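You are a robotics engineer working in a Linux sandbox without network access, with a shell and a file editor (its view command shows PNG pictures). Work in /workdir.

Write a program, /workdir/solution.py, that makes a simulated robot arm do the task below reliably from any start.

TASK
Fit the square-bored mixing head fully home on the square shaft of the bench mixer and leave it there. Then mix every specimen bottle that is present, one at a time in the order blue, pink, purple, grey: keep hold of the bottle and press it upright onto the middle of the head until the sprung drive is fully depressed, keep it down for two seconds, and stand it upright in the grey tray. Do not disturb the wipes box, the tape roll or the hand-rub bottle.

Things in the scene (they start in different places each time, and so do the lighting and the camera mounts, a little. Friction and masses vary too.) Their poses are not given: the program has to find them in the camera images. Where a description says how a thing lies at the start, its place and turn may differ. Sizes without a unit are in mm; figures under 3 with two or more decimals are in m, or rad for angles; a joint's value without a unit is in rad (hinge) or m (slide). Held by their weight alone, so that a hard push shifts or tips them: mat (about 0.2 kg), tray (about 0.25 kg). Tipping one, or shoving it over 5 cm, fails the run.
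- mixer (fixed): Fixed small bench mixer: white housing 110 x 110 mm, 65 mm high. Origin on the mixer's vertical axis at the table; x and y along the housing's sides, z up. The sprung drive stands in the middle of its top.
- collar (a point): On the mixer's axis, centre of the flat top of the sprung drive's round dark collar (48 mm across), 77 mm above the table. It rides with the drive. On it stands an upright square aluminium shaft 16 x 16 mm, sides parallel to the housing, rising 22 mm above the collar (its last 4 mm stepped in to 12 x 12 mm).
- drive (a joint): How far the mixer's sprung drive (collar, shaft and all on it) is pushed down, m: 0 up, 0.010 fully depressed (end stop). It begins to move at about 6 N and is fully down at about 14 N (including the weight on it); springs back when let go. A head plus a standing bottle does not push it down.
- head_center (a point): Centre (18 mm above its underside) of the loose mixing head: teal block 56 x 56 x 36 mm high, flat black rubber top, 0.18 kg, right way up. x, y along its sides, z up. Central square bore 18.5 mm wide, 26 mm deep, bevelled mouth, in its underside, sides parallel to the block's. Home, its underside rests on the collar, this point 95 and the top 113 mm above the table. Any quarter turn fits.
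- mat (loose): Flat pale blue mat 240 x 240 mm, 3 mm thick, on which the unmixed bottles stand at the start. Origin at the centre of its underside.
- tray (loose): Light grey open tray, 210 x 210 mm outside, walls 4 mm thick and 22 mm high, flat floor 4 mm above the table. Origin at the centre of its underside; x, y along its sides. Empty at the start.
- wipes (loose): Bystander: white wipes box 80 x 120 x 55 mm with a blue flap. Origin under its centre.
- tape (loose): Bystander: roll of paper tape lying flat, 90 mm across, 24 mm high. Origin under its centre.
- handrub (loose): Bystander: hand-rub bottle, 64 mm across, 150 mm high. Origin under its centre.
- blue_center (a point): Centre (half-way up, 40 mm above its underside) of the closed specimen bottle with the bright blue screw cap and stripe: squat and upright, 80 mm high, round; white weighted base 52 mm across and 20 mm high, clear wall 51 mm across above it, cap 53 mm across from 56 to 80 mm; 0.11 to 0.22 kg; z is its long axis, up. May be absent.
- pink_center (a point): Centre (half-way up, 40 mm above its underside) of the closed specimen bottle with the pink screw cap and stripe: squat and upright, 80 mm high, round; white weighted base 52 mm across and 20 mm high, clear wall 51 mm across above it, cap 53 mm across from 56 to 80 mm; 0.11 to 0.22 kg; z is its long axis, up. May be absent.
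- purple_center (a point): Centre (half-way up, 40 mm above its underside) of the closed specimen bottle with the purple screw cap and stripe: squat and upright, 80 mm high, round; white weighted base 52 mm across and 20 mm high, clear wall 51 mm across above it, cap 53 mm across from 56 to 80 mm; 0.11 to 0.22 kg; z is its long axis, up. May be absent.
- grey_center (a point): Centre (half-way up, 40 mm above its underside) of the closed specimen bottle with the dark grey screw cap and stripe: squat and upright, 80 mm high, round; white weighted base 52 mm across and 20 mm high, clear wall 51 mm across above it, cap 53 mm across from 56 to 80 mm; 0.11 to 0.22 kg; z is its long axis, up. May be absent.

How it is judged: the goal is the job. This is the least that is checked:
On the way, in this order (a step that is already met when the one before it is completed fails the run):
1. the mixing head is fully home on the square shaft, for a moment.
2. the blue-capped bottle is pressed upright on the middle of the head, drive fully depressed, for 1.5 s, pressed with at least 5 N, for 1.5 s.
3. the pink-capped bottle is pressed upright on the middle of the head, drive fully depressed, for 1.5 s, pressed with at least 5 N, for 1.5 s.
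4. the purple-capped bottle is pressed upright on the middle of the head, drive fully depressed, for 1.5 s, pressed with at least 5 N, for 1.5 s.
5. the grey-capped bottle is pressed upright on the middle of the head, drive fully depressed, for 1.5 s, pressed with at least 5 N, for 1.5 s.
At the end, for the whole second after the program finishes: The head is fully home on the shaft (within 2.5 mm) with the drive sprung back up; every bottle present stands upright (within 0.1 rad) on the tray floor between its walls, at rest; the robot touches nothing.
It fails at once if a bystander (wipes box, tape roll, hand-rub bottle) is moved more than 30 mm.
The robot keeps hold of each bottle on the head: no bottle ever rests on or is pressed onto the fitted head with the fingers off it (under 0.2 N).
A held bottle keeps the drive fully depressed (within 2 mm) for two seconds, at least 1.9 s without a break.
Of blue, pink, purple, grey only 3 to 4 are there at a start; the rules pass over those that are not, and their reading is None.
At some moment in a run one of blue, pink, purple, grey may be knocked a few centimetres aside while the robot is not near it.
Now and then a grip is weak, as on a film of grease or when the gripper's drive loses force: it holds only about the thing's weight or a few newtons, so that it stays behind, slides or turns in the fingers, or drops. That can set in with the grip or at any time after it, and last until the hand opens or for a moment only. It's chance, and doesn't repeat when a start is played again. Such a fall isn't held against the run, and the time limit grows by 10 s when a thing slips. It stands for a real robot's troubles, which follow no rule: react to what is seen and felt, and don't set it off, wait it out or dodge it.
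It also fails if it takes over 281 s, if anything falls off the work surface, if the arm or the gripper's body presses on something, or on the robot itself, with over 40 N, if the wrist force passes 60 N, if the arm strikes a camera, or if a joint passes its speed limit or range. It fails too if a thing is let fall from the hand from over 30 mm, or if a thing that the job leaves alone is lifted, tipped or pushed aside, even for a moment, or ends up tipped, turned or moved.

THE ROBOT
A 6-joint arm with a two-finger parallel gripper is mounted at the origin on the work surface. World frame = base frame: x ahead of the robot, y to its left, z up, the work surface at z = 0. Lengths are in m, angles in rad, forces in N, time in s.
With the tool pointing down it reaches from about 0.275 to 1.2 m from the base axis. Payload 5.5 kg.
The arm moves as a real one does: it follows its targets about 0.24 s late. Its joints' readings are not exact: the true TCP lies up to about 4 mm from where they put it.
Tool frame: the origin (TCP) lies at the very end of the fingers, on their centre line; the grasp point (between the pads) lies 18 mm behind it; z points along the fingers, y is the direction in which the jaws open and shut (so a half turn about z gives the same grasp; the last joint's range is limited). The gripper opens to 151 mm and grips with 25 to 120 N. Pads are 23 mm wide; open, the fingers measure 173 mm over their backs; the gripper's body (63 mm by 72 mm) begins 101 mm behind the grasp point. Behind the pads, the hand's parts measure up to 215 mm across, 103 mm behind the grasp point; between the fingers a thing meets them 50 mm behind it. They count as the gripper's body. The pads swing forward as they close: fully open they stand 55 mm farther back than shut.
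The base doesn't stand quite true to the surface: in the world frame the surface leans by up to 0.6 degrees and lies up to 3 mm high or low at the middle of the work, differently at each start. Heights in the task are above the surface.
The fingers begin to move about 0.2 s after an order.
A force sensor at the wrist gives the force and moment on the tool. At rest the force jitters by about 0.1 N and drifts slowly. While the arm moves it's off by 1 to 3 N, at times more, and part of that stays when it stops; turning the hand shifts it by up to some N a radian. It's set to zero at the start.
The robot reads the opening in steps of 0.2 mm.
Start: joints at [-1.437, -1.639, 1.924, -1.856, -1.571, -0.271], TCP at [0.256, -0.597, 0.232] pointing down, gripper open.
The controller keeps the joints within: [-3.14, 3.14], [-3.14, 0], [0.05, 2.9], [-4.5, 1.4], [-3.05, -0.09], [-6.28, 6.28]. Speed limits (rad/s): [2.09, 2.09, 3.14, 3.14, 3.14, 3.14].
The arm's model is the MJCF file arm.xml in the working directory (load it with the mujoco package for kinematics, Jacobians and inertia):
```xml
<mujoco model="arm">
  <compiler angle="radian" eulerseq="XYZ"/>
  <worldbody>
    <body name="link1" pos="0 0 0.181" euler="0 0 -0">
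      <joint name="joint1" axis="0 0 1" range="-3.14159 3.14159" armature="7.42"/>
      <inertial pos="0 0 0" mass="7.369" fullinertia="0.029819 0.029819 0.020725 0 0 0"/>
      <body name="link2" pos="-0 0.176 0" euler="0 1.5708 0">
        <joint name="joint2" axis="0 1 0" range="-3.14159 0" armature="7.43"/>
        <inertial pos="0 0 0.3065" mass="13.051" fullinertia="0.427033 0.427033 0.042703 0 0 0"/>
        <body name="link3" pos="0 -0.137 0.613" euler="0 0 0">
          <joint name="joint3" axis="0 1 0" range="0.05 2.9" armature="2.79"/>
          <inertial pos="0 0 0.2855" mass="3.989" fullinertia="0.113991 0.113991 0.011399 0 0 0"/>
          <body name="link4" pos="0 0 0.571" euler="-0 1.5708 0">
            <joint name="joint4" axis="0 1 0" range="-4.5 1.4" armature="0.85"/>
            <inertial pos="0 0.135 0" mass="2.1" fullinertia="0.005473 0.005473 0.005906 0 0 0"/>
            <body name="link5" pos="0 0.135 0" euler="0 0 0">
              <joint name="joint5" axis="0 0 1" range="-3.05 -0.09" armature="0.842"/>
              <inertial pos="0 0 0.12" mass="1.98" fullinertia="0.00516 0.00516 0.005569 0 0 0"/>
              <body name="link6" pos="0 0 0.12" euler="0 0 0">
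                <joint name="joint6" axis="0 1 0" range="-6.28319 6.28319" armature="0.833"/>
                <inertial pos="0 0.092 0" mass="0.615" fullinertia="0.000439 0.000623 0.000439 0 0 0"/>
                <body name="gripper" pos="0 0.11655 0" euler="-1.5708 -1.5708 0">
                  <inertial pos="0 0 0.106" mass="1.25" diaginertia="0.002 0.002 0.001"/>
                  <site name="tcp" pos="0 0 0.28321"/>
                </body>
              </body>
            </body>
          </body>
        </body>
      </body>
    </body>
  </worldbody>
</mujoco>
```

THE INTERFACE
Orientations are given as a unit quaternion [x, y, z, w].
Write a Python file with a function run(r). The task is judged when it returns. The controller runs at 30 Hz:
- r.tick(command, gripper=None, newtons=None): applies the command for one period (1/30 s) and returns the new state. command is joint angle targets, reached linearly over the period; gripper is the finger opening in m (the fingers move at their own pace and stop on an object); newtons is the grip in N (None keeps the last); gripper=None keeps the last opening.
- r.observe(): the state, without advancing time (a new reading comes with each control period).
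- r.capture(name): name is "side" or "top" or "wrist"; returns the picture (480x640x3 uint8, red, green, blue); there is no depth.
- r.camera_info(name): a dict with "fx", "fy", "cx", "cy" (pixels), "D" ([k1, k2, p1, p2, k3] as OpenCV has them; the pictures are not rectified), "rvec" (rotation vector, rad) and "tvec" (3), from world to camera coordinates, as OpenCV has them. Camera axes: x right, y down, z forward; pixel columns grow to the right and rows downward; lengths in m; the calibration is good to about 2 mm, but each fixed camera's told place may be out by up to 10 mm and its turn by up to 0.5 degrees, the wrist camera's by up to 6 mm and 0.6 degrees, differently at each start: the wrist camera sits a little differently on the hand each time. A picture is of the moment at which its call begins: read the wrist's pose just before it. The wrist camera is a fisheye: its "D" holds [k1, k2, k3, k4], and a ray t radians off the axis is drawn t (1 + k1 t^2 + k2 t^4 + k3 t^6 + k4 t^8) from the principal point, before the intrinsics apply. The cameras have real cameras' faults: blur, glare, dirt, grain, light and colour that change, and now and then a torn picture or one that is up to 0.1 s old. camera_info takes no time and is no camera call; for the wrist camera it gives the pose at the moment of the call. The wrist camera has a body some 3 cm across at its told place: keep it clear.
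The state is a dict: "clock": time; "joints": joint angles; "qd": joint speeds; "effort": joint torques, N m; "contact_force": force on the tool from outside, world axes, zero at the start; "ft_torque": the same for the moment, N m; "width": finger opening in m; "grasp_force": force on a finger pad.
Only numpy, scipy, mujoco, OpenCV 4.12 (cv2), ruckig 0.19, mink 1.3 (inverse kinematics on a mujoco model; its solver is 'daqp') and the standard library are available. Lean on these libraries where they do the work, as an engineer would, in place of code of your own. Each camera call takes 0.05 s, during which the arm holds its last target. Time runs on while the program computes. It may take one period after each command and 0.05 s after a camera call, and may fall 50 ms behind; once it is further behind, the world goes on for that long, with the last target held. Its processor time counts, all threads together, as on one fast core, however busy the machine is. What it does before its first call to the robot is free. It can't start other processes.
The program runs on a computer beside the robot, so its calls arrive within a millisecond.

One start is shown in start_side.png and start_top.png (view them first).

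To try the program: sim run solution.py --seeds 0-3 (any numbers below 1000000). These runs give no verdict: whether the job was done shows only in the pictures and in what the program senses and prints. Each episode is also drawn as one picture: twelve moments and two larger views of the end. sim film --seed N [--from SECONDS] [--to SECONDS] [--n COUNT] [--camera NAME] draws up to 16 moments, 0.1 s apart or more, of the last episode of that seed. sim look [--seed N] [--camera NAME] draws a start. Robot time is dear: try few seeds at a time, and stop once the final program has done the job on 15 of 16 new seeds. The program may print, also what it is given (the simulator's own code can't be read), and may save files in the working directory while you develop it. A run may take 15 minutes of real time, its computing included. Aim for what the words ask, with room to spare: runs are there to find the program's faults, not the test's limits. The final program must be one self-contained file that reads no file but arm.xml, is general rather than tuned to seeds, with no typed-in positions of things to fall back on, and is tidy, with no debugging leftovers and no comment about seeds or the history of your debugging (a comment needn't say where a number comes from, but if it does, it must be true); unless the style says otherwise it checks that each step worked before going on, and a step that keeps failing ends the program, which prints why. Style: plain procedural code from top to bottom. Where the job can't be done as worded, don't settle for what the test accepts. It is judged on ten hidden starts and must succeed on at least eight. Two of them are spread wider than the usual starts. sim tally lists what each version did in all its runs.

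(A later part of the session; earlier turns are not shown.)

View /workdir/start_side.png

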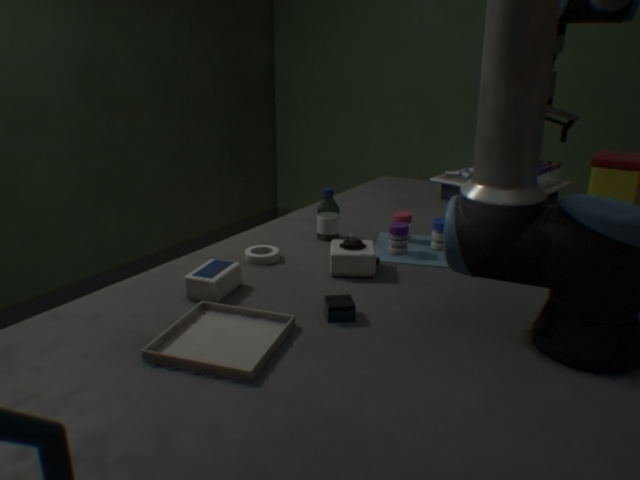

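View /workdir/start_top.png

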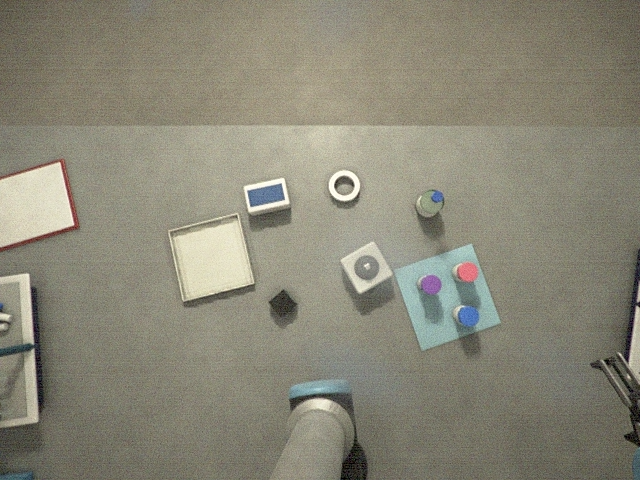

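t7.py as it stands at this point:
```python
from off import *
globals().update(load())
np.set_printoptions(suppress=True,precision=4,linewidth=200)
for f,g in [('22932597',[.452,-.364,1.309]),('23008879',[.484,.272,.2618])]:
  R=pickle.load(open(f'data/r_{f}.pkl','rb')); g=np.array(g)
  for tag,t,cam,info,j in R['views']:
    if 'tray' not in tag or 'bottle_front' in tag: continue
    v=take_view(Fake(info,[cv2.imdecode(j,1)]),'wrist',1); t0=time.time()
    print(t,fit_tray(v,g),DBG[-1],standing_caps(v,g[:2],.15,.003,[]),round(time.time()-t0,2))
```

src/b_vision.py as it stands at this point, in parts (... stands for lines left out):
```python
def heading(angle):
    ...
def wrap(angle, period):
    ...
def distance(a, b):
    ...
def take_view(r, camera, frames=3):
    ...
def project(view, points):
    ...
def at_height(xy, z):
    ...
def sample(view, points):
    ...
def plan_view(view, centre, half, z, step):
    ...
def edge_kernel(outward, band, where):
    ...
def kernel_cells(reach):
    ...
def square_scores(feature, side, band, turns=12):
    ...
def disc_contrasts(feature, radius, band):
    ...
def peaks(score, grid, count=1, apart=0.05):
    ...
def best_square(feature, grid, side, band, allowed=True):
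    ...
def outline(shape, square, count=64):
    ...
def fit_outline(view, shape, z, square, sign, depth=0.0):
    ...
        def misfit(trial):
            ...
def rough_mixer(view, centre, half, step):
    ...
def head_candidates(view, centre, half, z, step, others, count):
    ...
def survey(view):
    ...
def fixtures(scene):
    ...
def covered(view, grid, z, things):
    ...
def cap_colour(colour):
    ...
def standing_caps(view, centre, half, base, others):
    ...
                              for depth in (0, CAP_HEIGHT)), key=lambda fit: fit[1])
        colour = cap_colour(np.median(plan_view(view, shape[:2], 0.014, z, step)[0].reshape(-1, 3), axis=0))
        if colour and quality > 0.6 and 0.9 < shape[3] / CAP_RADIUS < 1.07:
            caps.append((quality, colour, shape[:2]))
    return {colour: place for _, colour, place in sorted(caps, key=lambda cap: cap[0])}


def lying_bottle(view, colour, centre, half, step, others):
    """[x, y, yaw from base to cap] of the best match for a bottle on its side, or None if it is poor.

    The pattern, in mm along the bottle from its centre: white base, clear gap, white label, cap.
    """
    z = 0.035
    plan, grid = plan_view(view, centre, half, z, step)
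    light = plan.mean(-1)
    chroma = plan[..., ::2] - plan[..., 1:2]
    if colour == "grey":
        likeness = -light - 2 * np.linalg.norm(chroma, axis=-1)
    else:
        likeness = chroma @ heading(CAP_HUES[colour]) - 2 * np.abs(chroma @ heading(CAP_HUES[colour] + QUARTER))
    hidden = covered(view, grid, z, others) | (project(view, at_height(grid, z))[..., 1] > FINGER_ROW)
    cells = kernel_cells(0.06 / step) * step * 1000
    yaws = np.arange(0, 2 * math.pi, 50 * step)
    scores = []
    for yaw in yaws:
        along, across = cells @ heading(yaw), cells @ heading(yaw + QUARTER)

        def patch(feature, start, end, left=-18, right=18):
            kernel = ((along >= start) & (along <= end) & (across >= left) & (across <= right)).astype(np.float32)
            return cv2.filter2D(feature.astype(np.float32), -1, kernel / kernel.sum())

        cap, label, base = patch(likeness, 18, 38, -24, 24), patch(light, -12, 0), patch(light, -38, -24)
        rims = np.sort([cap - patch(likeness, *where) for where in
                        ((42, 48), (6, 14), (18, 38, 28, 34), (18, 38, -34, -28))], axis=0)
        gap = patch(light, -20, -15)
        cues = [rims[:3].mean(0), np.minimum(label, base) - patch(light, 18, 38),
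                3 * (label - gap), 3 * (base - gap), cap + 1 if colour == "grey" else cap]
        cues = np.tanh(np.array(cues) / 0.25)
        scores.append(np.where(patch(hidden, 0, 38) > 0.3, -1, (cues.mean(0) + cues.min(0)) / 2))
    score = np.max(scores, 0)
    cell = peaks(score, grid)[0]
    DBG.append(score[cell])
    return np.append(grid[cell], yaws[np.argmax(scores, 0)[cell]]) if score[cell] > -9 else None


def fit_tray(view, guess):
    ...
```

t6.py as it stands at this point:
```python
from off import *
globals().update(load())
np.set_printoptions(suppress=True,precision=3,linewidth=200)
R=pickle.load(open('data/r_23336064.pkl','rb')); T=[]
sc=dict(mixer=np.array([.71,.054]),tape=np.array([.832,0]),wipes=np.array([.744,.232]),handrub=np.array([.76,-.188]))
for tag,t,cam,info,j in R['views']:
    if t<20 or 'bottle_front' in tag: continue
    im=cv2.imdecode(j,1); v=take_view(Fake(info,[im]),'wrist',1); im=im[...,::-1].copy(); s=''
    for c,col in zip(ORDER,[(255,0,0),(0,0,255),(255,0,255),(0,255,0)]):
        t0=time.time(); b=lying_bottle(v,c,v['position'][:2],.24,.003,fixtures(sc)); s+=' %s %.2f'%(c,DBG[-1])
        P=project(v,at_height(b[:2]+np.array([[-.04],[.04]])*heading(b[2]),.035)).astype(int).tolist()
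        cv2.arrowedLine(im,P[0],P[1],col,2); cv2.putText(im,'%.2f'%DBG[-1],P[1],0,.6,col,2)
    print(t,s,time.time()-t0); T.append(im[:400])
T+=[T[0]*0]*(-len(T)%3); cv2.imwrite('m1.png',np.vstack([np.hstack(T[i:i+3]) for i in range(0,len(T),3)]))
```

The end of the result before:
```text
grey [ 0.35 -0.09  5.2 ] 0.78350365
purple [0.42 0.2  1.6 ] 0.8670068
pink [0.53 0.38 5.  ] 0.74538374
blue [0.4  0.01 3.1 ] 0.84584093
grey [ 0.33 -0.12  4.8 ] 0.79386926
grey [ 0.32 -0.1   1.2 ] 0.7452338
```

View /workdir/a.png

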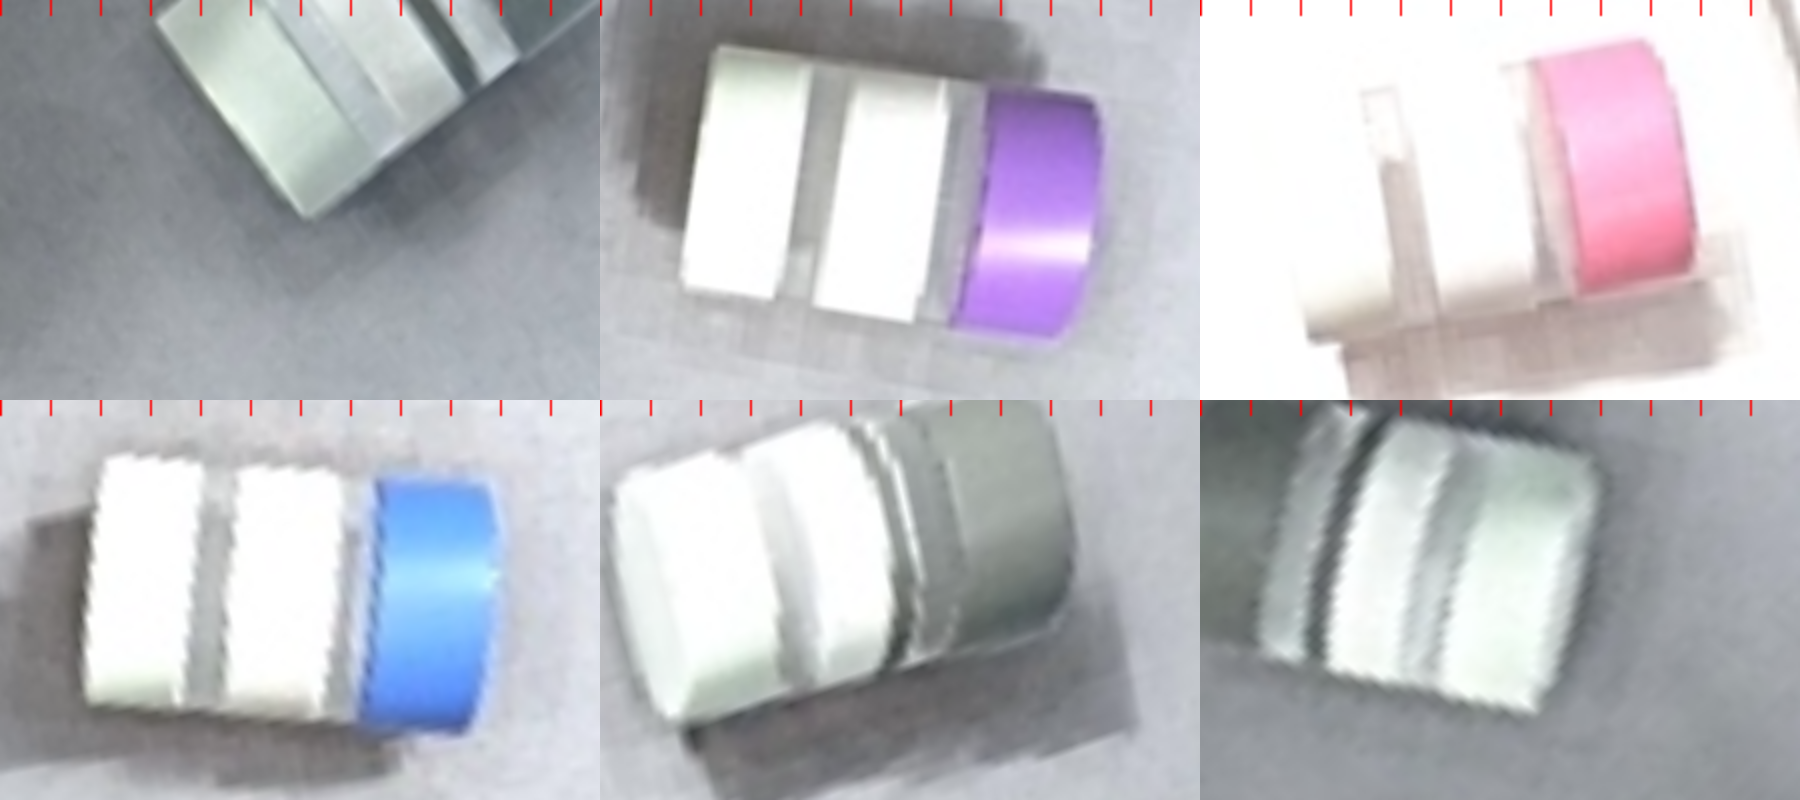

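```bash
cd /workdir; python - <<'E'
s=open('src/b_vision.py').read()
a=s.index('def lying_bottle')
s=s[:a]+'''def correlation(feature, pattern, footprint):
    """Normalised correlation of a pattern with the feature, within the footprint."""
    pattern = (pattern - pattern[footprint].mean()) * footprint
    mean, square, product = (cv2.filter2D(image, -1, kernel.astype(np.float32) / footprint.sum()) for image, kernel in
                             ((feature, footprint), (feature ** 2, footprint), (feature, pattern)))
    return product / (pattern[footprint].std() * np.sqrt(np.maximum(square - mean ** 2, 0) + 1e-4))


def lying_bottle(view, colour, centre, half, others):
    """[x, y, yaw from base to cap] of the best match for a bottle on its side, or None if it is poor."""
    z, step = 0.044, 0.002
    plan, grid = plan_view(view, centre, half, z, step)
    light = plan.mean(-1)
    detail = light - cv2.GaussianBlur(light, (0, 0), 2.5)
    chroma = cv2.blur(plan[..., ::2] - plan[..., 1:2], (3, 3))
    if colour == "grey":
        capped = np.linalg.norm(chroma, axis=-1) < 0.16
    else:
        capped = chroma @ heading(CAP_HUES[colour]) > 0.12 + 2 * np.abs(chroma @ heading(CAP_HUES[colour] + QUARTER))
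    hidden = covered(view, grid, z, others) | (project(view, at_height(grid, z))[..., 1] > FINGER_ROW)
    cells = kernel_cells(0.06 / step) * step * 1000
    yaws = np.radians(np.arange(0, 360, 8 if half > 0.1 else 4))
    scores = []
    for yaw in yaws:
        along, across = cells @ heading(yaw), np.abs(cells @ heading(yaw + QUARTER))
        # Brightness by mm from the centre: white base, clear wall, white label, clear wall, cap.
        bands = np.interp(along, [-41, -39, -21, -19, -13, -11, 3, 8, 15, 17, 39, 41],
                          [0.4, 1, 1, 0.5, 0.5, 1, 1, 0.5, 0.5, 0, 0, 0.4])
        bands = np.where(across < 26, bands, 0.4)
        body = (np.abs(along) < 39) & (across < 21)
        cap = ((along > 17) & (along < 39) & (across < 26)).astype(np.float32)
        coarse = correlation(light, bands, body)
        fine = correlation(detail, bands - cv2.GaussianBlur(bands, (0, 0), 2.5), (np.abs(along) < 44) & (across < 21))
        cap_share = cv2.filter2D((capped & ~hidden).astype(np.float32), -1, cap / cap.sum())
        scores.append((coarse + fine) / 2 * cap_share)
    score = np.max(scores, 0)
    cell = peaks(score, grid)[0]
    DBG.append(score[cell])
    return np.append(grid[cell], yaws[np.argmax(scores, 0)[cell]]) if score[cell] > -9 else None


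def fit_tray(view, guess):
    """[x, y, yaw] of the tray's rim in a wrist picture, or the guess if it does not show well."""
    def fit(start):
        shape, quality = fit_outline(view, [*start[:3], TRAY_SIDE / 2], TRAY_RIM, True, 1)
        return quality - 30 * abs(shape[3] - TRAY_SIDE / 2), shape[:3]

    plan, grid = plan_view(view, guess[:2], 0.18, TRAY_RIM / 2, 0.003)
    rough = best_square(plan.mean(-1), grid, TRAY_SIDE - 0.012, 0.012, distance(grid, guess) < 0.04)
    first = max(fit(guess), fit(rough), key=lambda result: result[0])[1]
    # The edge of the floor runs close inside the rim and may catch a side, so try shifted starts too.
    shifts = [np.zeros(2), *(0.008 * heading(first[2] + QUARTER * np.arange(4)))]
    merit, tray = max((fit(first + [*shift, 0]) for shift in shifts), key=lambda result: result[0])
    DBG.append(round(merit,2))
    return tray if merit > 0.5 else guess
DBG=[]
'''
open('src/b_vision.py','w').write(s)
E
sed -i 's/,.24,.003,fixtures/,.24,fixtures/' t6.py; python t6.py; python t7.py | cut -c1-50
```

View /workdir/m1.png

```text
29.25  blue 0.02 pink 0.39 purple 0.49 grey 0.62 1.364994764328003
30.8  blue 0.03 pink 0.39 purple 0.50 grey 0.62 1.4140079021453857
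32.6833  blue 0.53 pink 0.38 purple 0.49 grey 0.61 1.4430010318756104
49.9667  blue 0.12 pink -0.00 purple 0.60 grey 0.65 1.3753089904785156
51.5167  blue 0.09 pink -0.00 purple 0.60 grey 0.65 1.4032204151153564
53.5667  blue 0.53 pink 0.47 purple 0.00 grey 0.64 1.3096027374267578
71.5833  blue -0.00 pink 0.49 purple -0.00 grey 0.63 1.4080166816711426
73.1333  blue -0.00 pink 0.48 purple -0.00 grey 0.63 1.407923698425293
76.05  blue 0.53 pink -0.00 purple -0.00 grey 0.60 1.41316819190979
85.1833  blue 0.58 pink -0.00 purple -0.00 grey 0.65 1.4161295890808105
87.9  blue 0.68 pink 0.00 purple 0.00 grey 0.67 1.4656522274017334
52.025 [ 0.4567 -0.3672  1.3192] 0.96 {} 0.73
59.4 [ 0.4576 -0.3672  1.3214] 0.97 {'blue': array
82.3917 [ 0.4569 -0.3676  1.3225] 0.96 {'blue': ar
89.875 [ 0.4575 -0.3672  1.3217] 0.97 {'blue': arr
112.2 [ 0.457  -0.3677  1.3219] 0.96 {'blue': arra
120.5667 [ 0.4575 -0.3672  1.3217] 0.97 {'blue': a
143.15 [ 0.457  -0.3677  1.3218] 0.96 {'blue': arr
151.1917 [ 0.4575 -0.3673  1.3219] 0.97 {'blue': a
155.4167 [ 0.4557 -0.3569  1.322 ] 0.97 {'blue': a
156.5083 [ 0.4556 -0.357   1.3215] 0.94 {'pink': a
55.35 [0.4935 0.28   0.2468] 0.93 {} 0.7
63.5833 [0.4943 0.2803 0.2432] 0.98 {'blue': array
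86.95 [0.4943 0.2802 0.2433] 0.94 {'blue': array([
94.525 [0.4942 0.2801 0.243 ] 0.96 {'pink': array(
117.5 [0.4943 0.2802 0.2438] 0.94 {'blue': array([
126.1 [0.4943 0.2802 0.2418] 0.98 {'blue': array([
128.6667 [0.4933 0.2783 0.2434] 0.98 {'purple': ar
166.2 [0.4932 0.2785 0.2428] 0.96 {'pink': array([
174.925 [0.4934 0.2784 0.243 ] 0.96 {'purple': arr
176.15 [0.4932 0.2784 0.2438] 0.98 {'grey': array(
```

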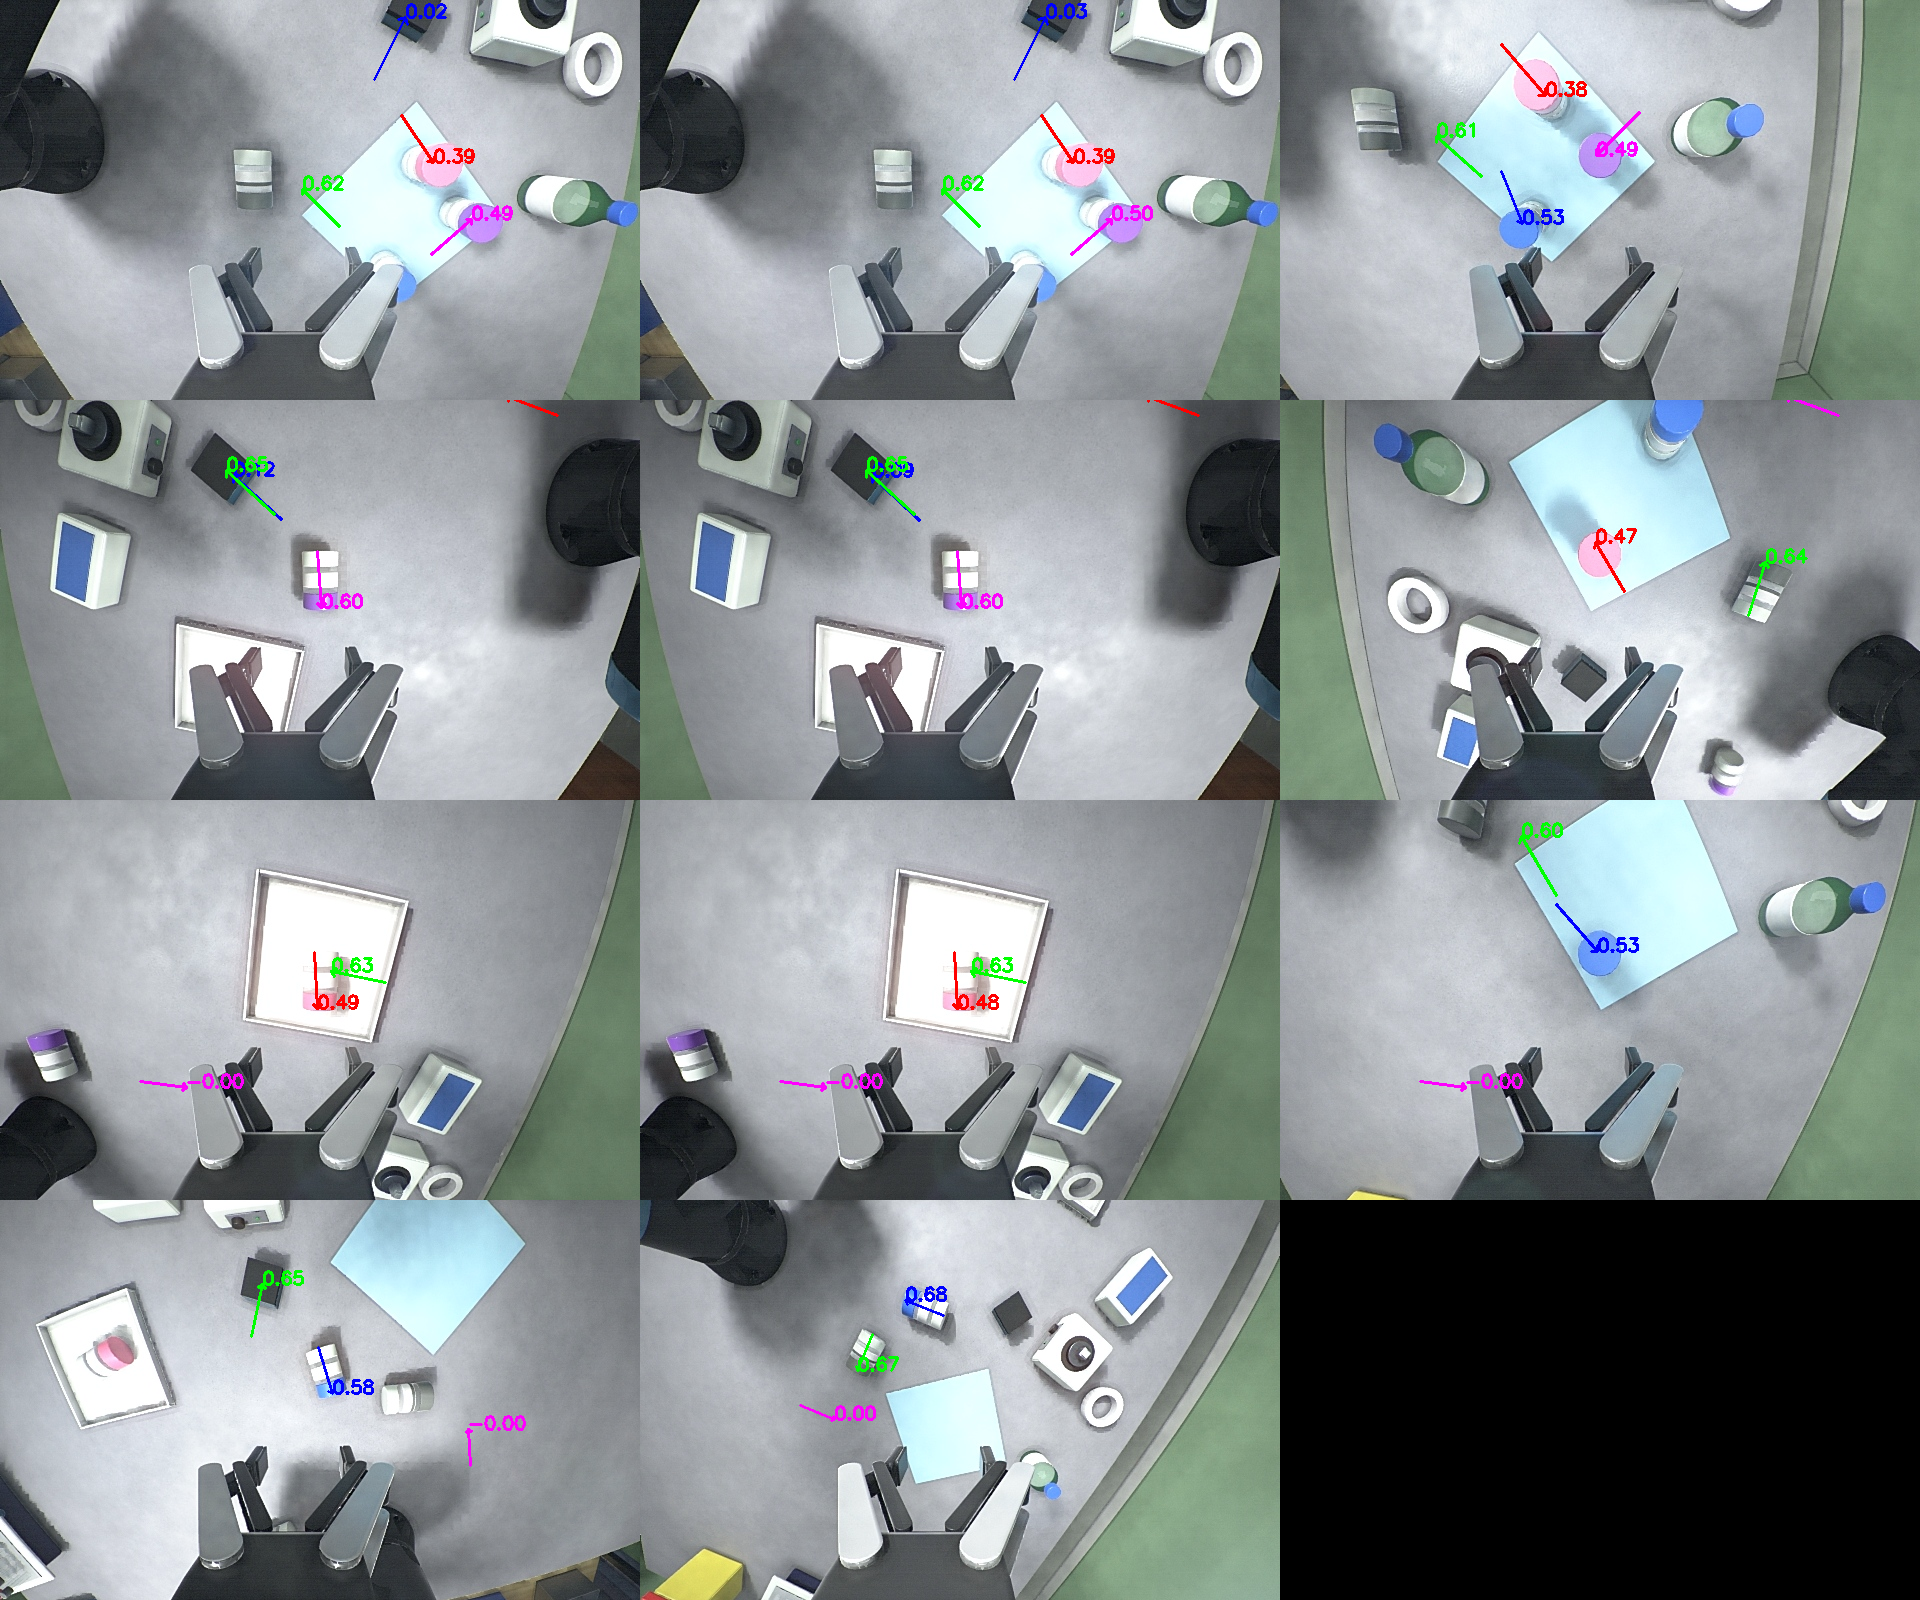

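```bash
cd /workdir; python - <<'E'
s=open('src/b_vision.py').read()
a=s.index('        bands = np.where(across < 26'); b=s.index('    score = np.max(scores, 0)\n    cell = peaks(score, grid)[0]\n    DBG')
s=s[:a]+'''        parts = [correlation(feature, bands, (along > start) & (along < end) & (across < 23))
                 for feature, start, end in ((smooth, -36, 2), (light, -10, 38), (light, -38, 38))]
        cap = ((along > 17) & (along < 39) & (across < 26)).astype(np.float32)
        cap_share = cv2.filter2D((capped & ~hidden).astype(np.float32), -1, cap / cap.sum())
        scores.append((np.min(parts, 0) + np.mean(parts, 0)) / 2 * cap_share)
'''+s[b:]
s=s.replace("    detail = light - cv2.GaussianBlur(light, (0, 0), 2.5)\n","    smooth = light - cv2.GaussianBlur(light, (0, 0), 4)\n")
s=s.replace("[-41, -39, -21, -19, -13, -11, 3, 8, 15, 17, 39, 41],\n                          [0.4, 1, 1, 0.5, 0.5, 1, 1, 0.5, 0.5, 0, 0, 0.4])","[-22, -18, -14, -10, 3, 9, 14, 18], [1, 0.5, 0.5, 1, 1, 0.4, 0.4, 0])")
open('src/b_vision.py','w').write(s)
E
python t6.py
```

View /workdir/m1.png

```text
29.25  blue 0.02 pink 0.50 purple 0.43 grey 0.62 2.1379382610321045
30.8  blue 0.02 pink 0.50 purple 0.42 grey 0.63 2.0159823894500732
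32.6833  blue 0.49 pink 0.50 purple 0.70 grey 0.66 2.118208885192871
49.9667  blue 0.09 pink -0.00 purple 0.67 grey 0.68 2.019869089126587
51.5167  blue 0.07 pink -0.00 purple 0.67 grey 0.68 2.0952062606811523
53.5667  blue 0.64 pink 0.38 purple 0.00 grey 0.74 2.087369680404663
71.5833  blue -0.00 pink 0.59 purple -0.00 grey 0.57 2.036285400390625
73.1333  blue -0.00 pink 0.60 purple -0.00 grey 0.55 2.087852954864502
76.05  blue 0.44 pink -0.00 purple -0.00 grey 0.66 2.0953831672668457
85.1833  blue 0.62 pink -0.00 purple -0.00 grey 0.68 2.0874314308166504
87.9  blue 0.74 pink 0.00 purple 0.00 grey 0.75 2.115062952041626
```

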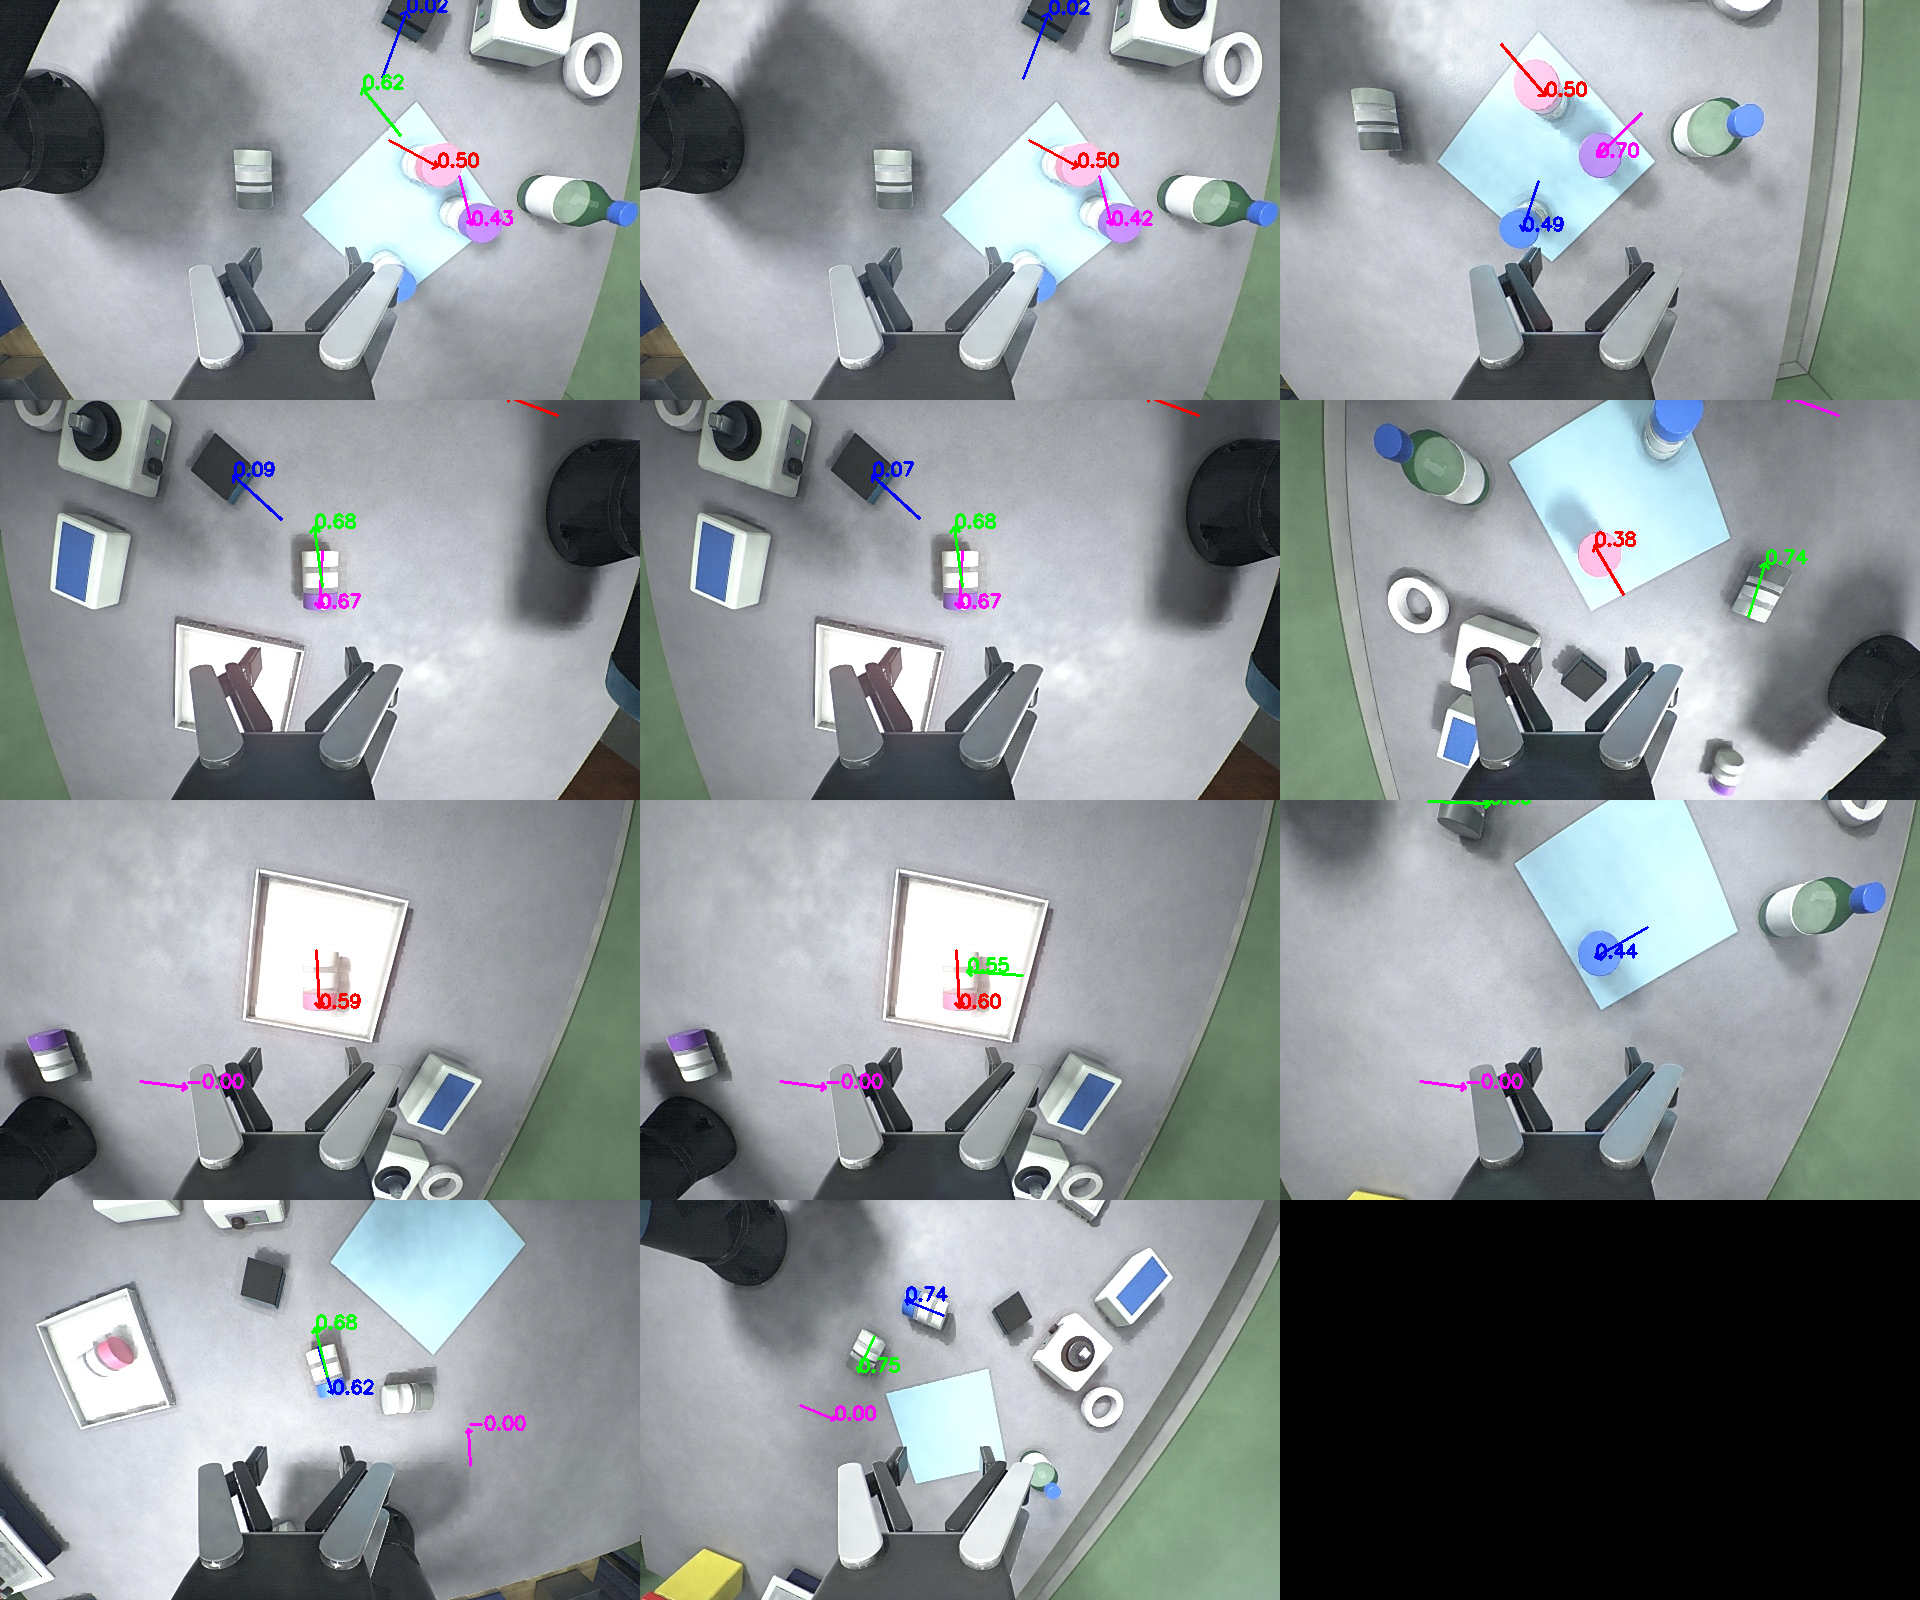

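```bash
cd /workdir; python - <<'E'
s=open('src/b_vision.py').read()
s=s.replace("along, across = cells @ heading(yaw), np.abs(cells @ heading(yaw + QUARTER))","along, sideways = cells @ heading(yaw), cells @ heading(yaw + QUARTER)\n        across = np.abs(sideways)")
s=s.replace('''        cap = ((along > 17) & (along < 39) & (across < 26)).astype(np.float32)
        cap_share = cv2.filter2D((capped & ~hidden).astype(np.float32), -1, cap / cap.sum())
        scores.append((np.min(parts, 0) + np.mean(parts, 0)) / 2 * cap_share)
''','''        cap_share = mean_over(capped & ~hidden, (along > 17) & (along < 39) & (across < 25))
        flank = cv2.dilate(np.tanh(np.abs(slope @ heading(yaw + QUARTER)) / 0.05), np.ones((3, 3)))
        flanks = [mean_over(flank, (np.abs(along) < 38) & (np.abs(sideways - side) < 1.5)) for side in (-25, 25)]
        scores.append((np.min(parts, 0) + np.mean(parts, 0)) / 2 * cap_share * np.sqrt(np.abs(flanks[0] * flanks[1])))
''')
s=s.replace("    chroma = cv2.blur(plan[..., ::2]","    slope = np.stack(np.gradient(light)[::-1], -1)\n    chroma = cv2.blur(plan[..., ::2]")
a=s.index('def correlation'); b=s.index('def lying_bottle')
s=s[:a]+'''def mean_over(feature, footprint):
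    return cv2.filter2D(feature.astype(np.float32), -1, (footprint / footprint.sum()).astype(np.float32))


def correlation(feature, pattern, footprint):
    """Normalised correlation of a pattern with the feature, within the footprint."""
    pattern = (pattern - pattern[footprint].mean()) / pattern[footprint].std() * footprint / footprint.sum()
    variance = np.maximum(mean_over(feature ** 2, footprint) - mean_over(feature, footprint) ** 2, 0)
    return cv2.filter2D(feature, -1, pattern.astype(np.float32)) / np.sqrt(variance + 1e-4)


'''+s[b:]
s=s.replace("(along < end) & (across < 23))","(along < end) & (across < 18))").replace("cells = kernel_cells(0.06 / step) * step * 1000","cells = kernel_cells(0.048 / step) * step * 1000").replace("8 if half > 0.1 else 4","10 if half > 0.1 else 4")
open('src/b_vision.py','w').write(s)
E
python t6.py
```

View /workdir/m1.png

```text
29.25  blue 0.01 pink 0.27 purple 0.32 grey 0.69 3.996748447418213
30.8  blue 0.01 pink 0.27 purple 0.33 grey 0.69 4.232767105102539
32.6833  blue 0.33 pink 0.22 purple 0.38 grey 0.45 3.852588415145874
49.9667  blue 0.06 pink -0.00 purple 0.67 grey 0.58 4.073647737503052
51.5167  blue 0.04 pink -0.00 purple 0.67 grey 0.58 3.923919916152954
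53.5667  blue 0.47 pink 0.19 purple 0.00 grey 0.65 4.07786226272583
71.5833  blue -0.00 pink 0.43 purple -0.00 grey 0.33 4.078732252120972
73.1333  blue -0.00 pink 0.44 purple -0.00 grey 0.34 4.11356520652771
76.05  blue 0.27 pink -0.00 purple -0.00 grey 0.49 3.9894657135009766
85.1833  blue 0.67 pink -0.00 purple -0.00 grey 0.67 4.1567347049713135
87.9  blue 0.81 pink 0.00 purple 0.00 grey 0.79 4.30731201171875
```

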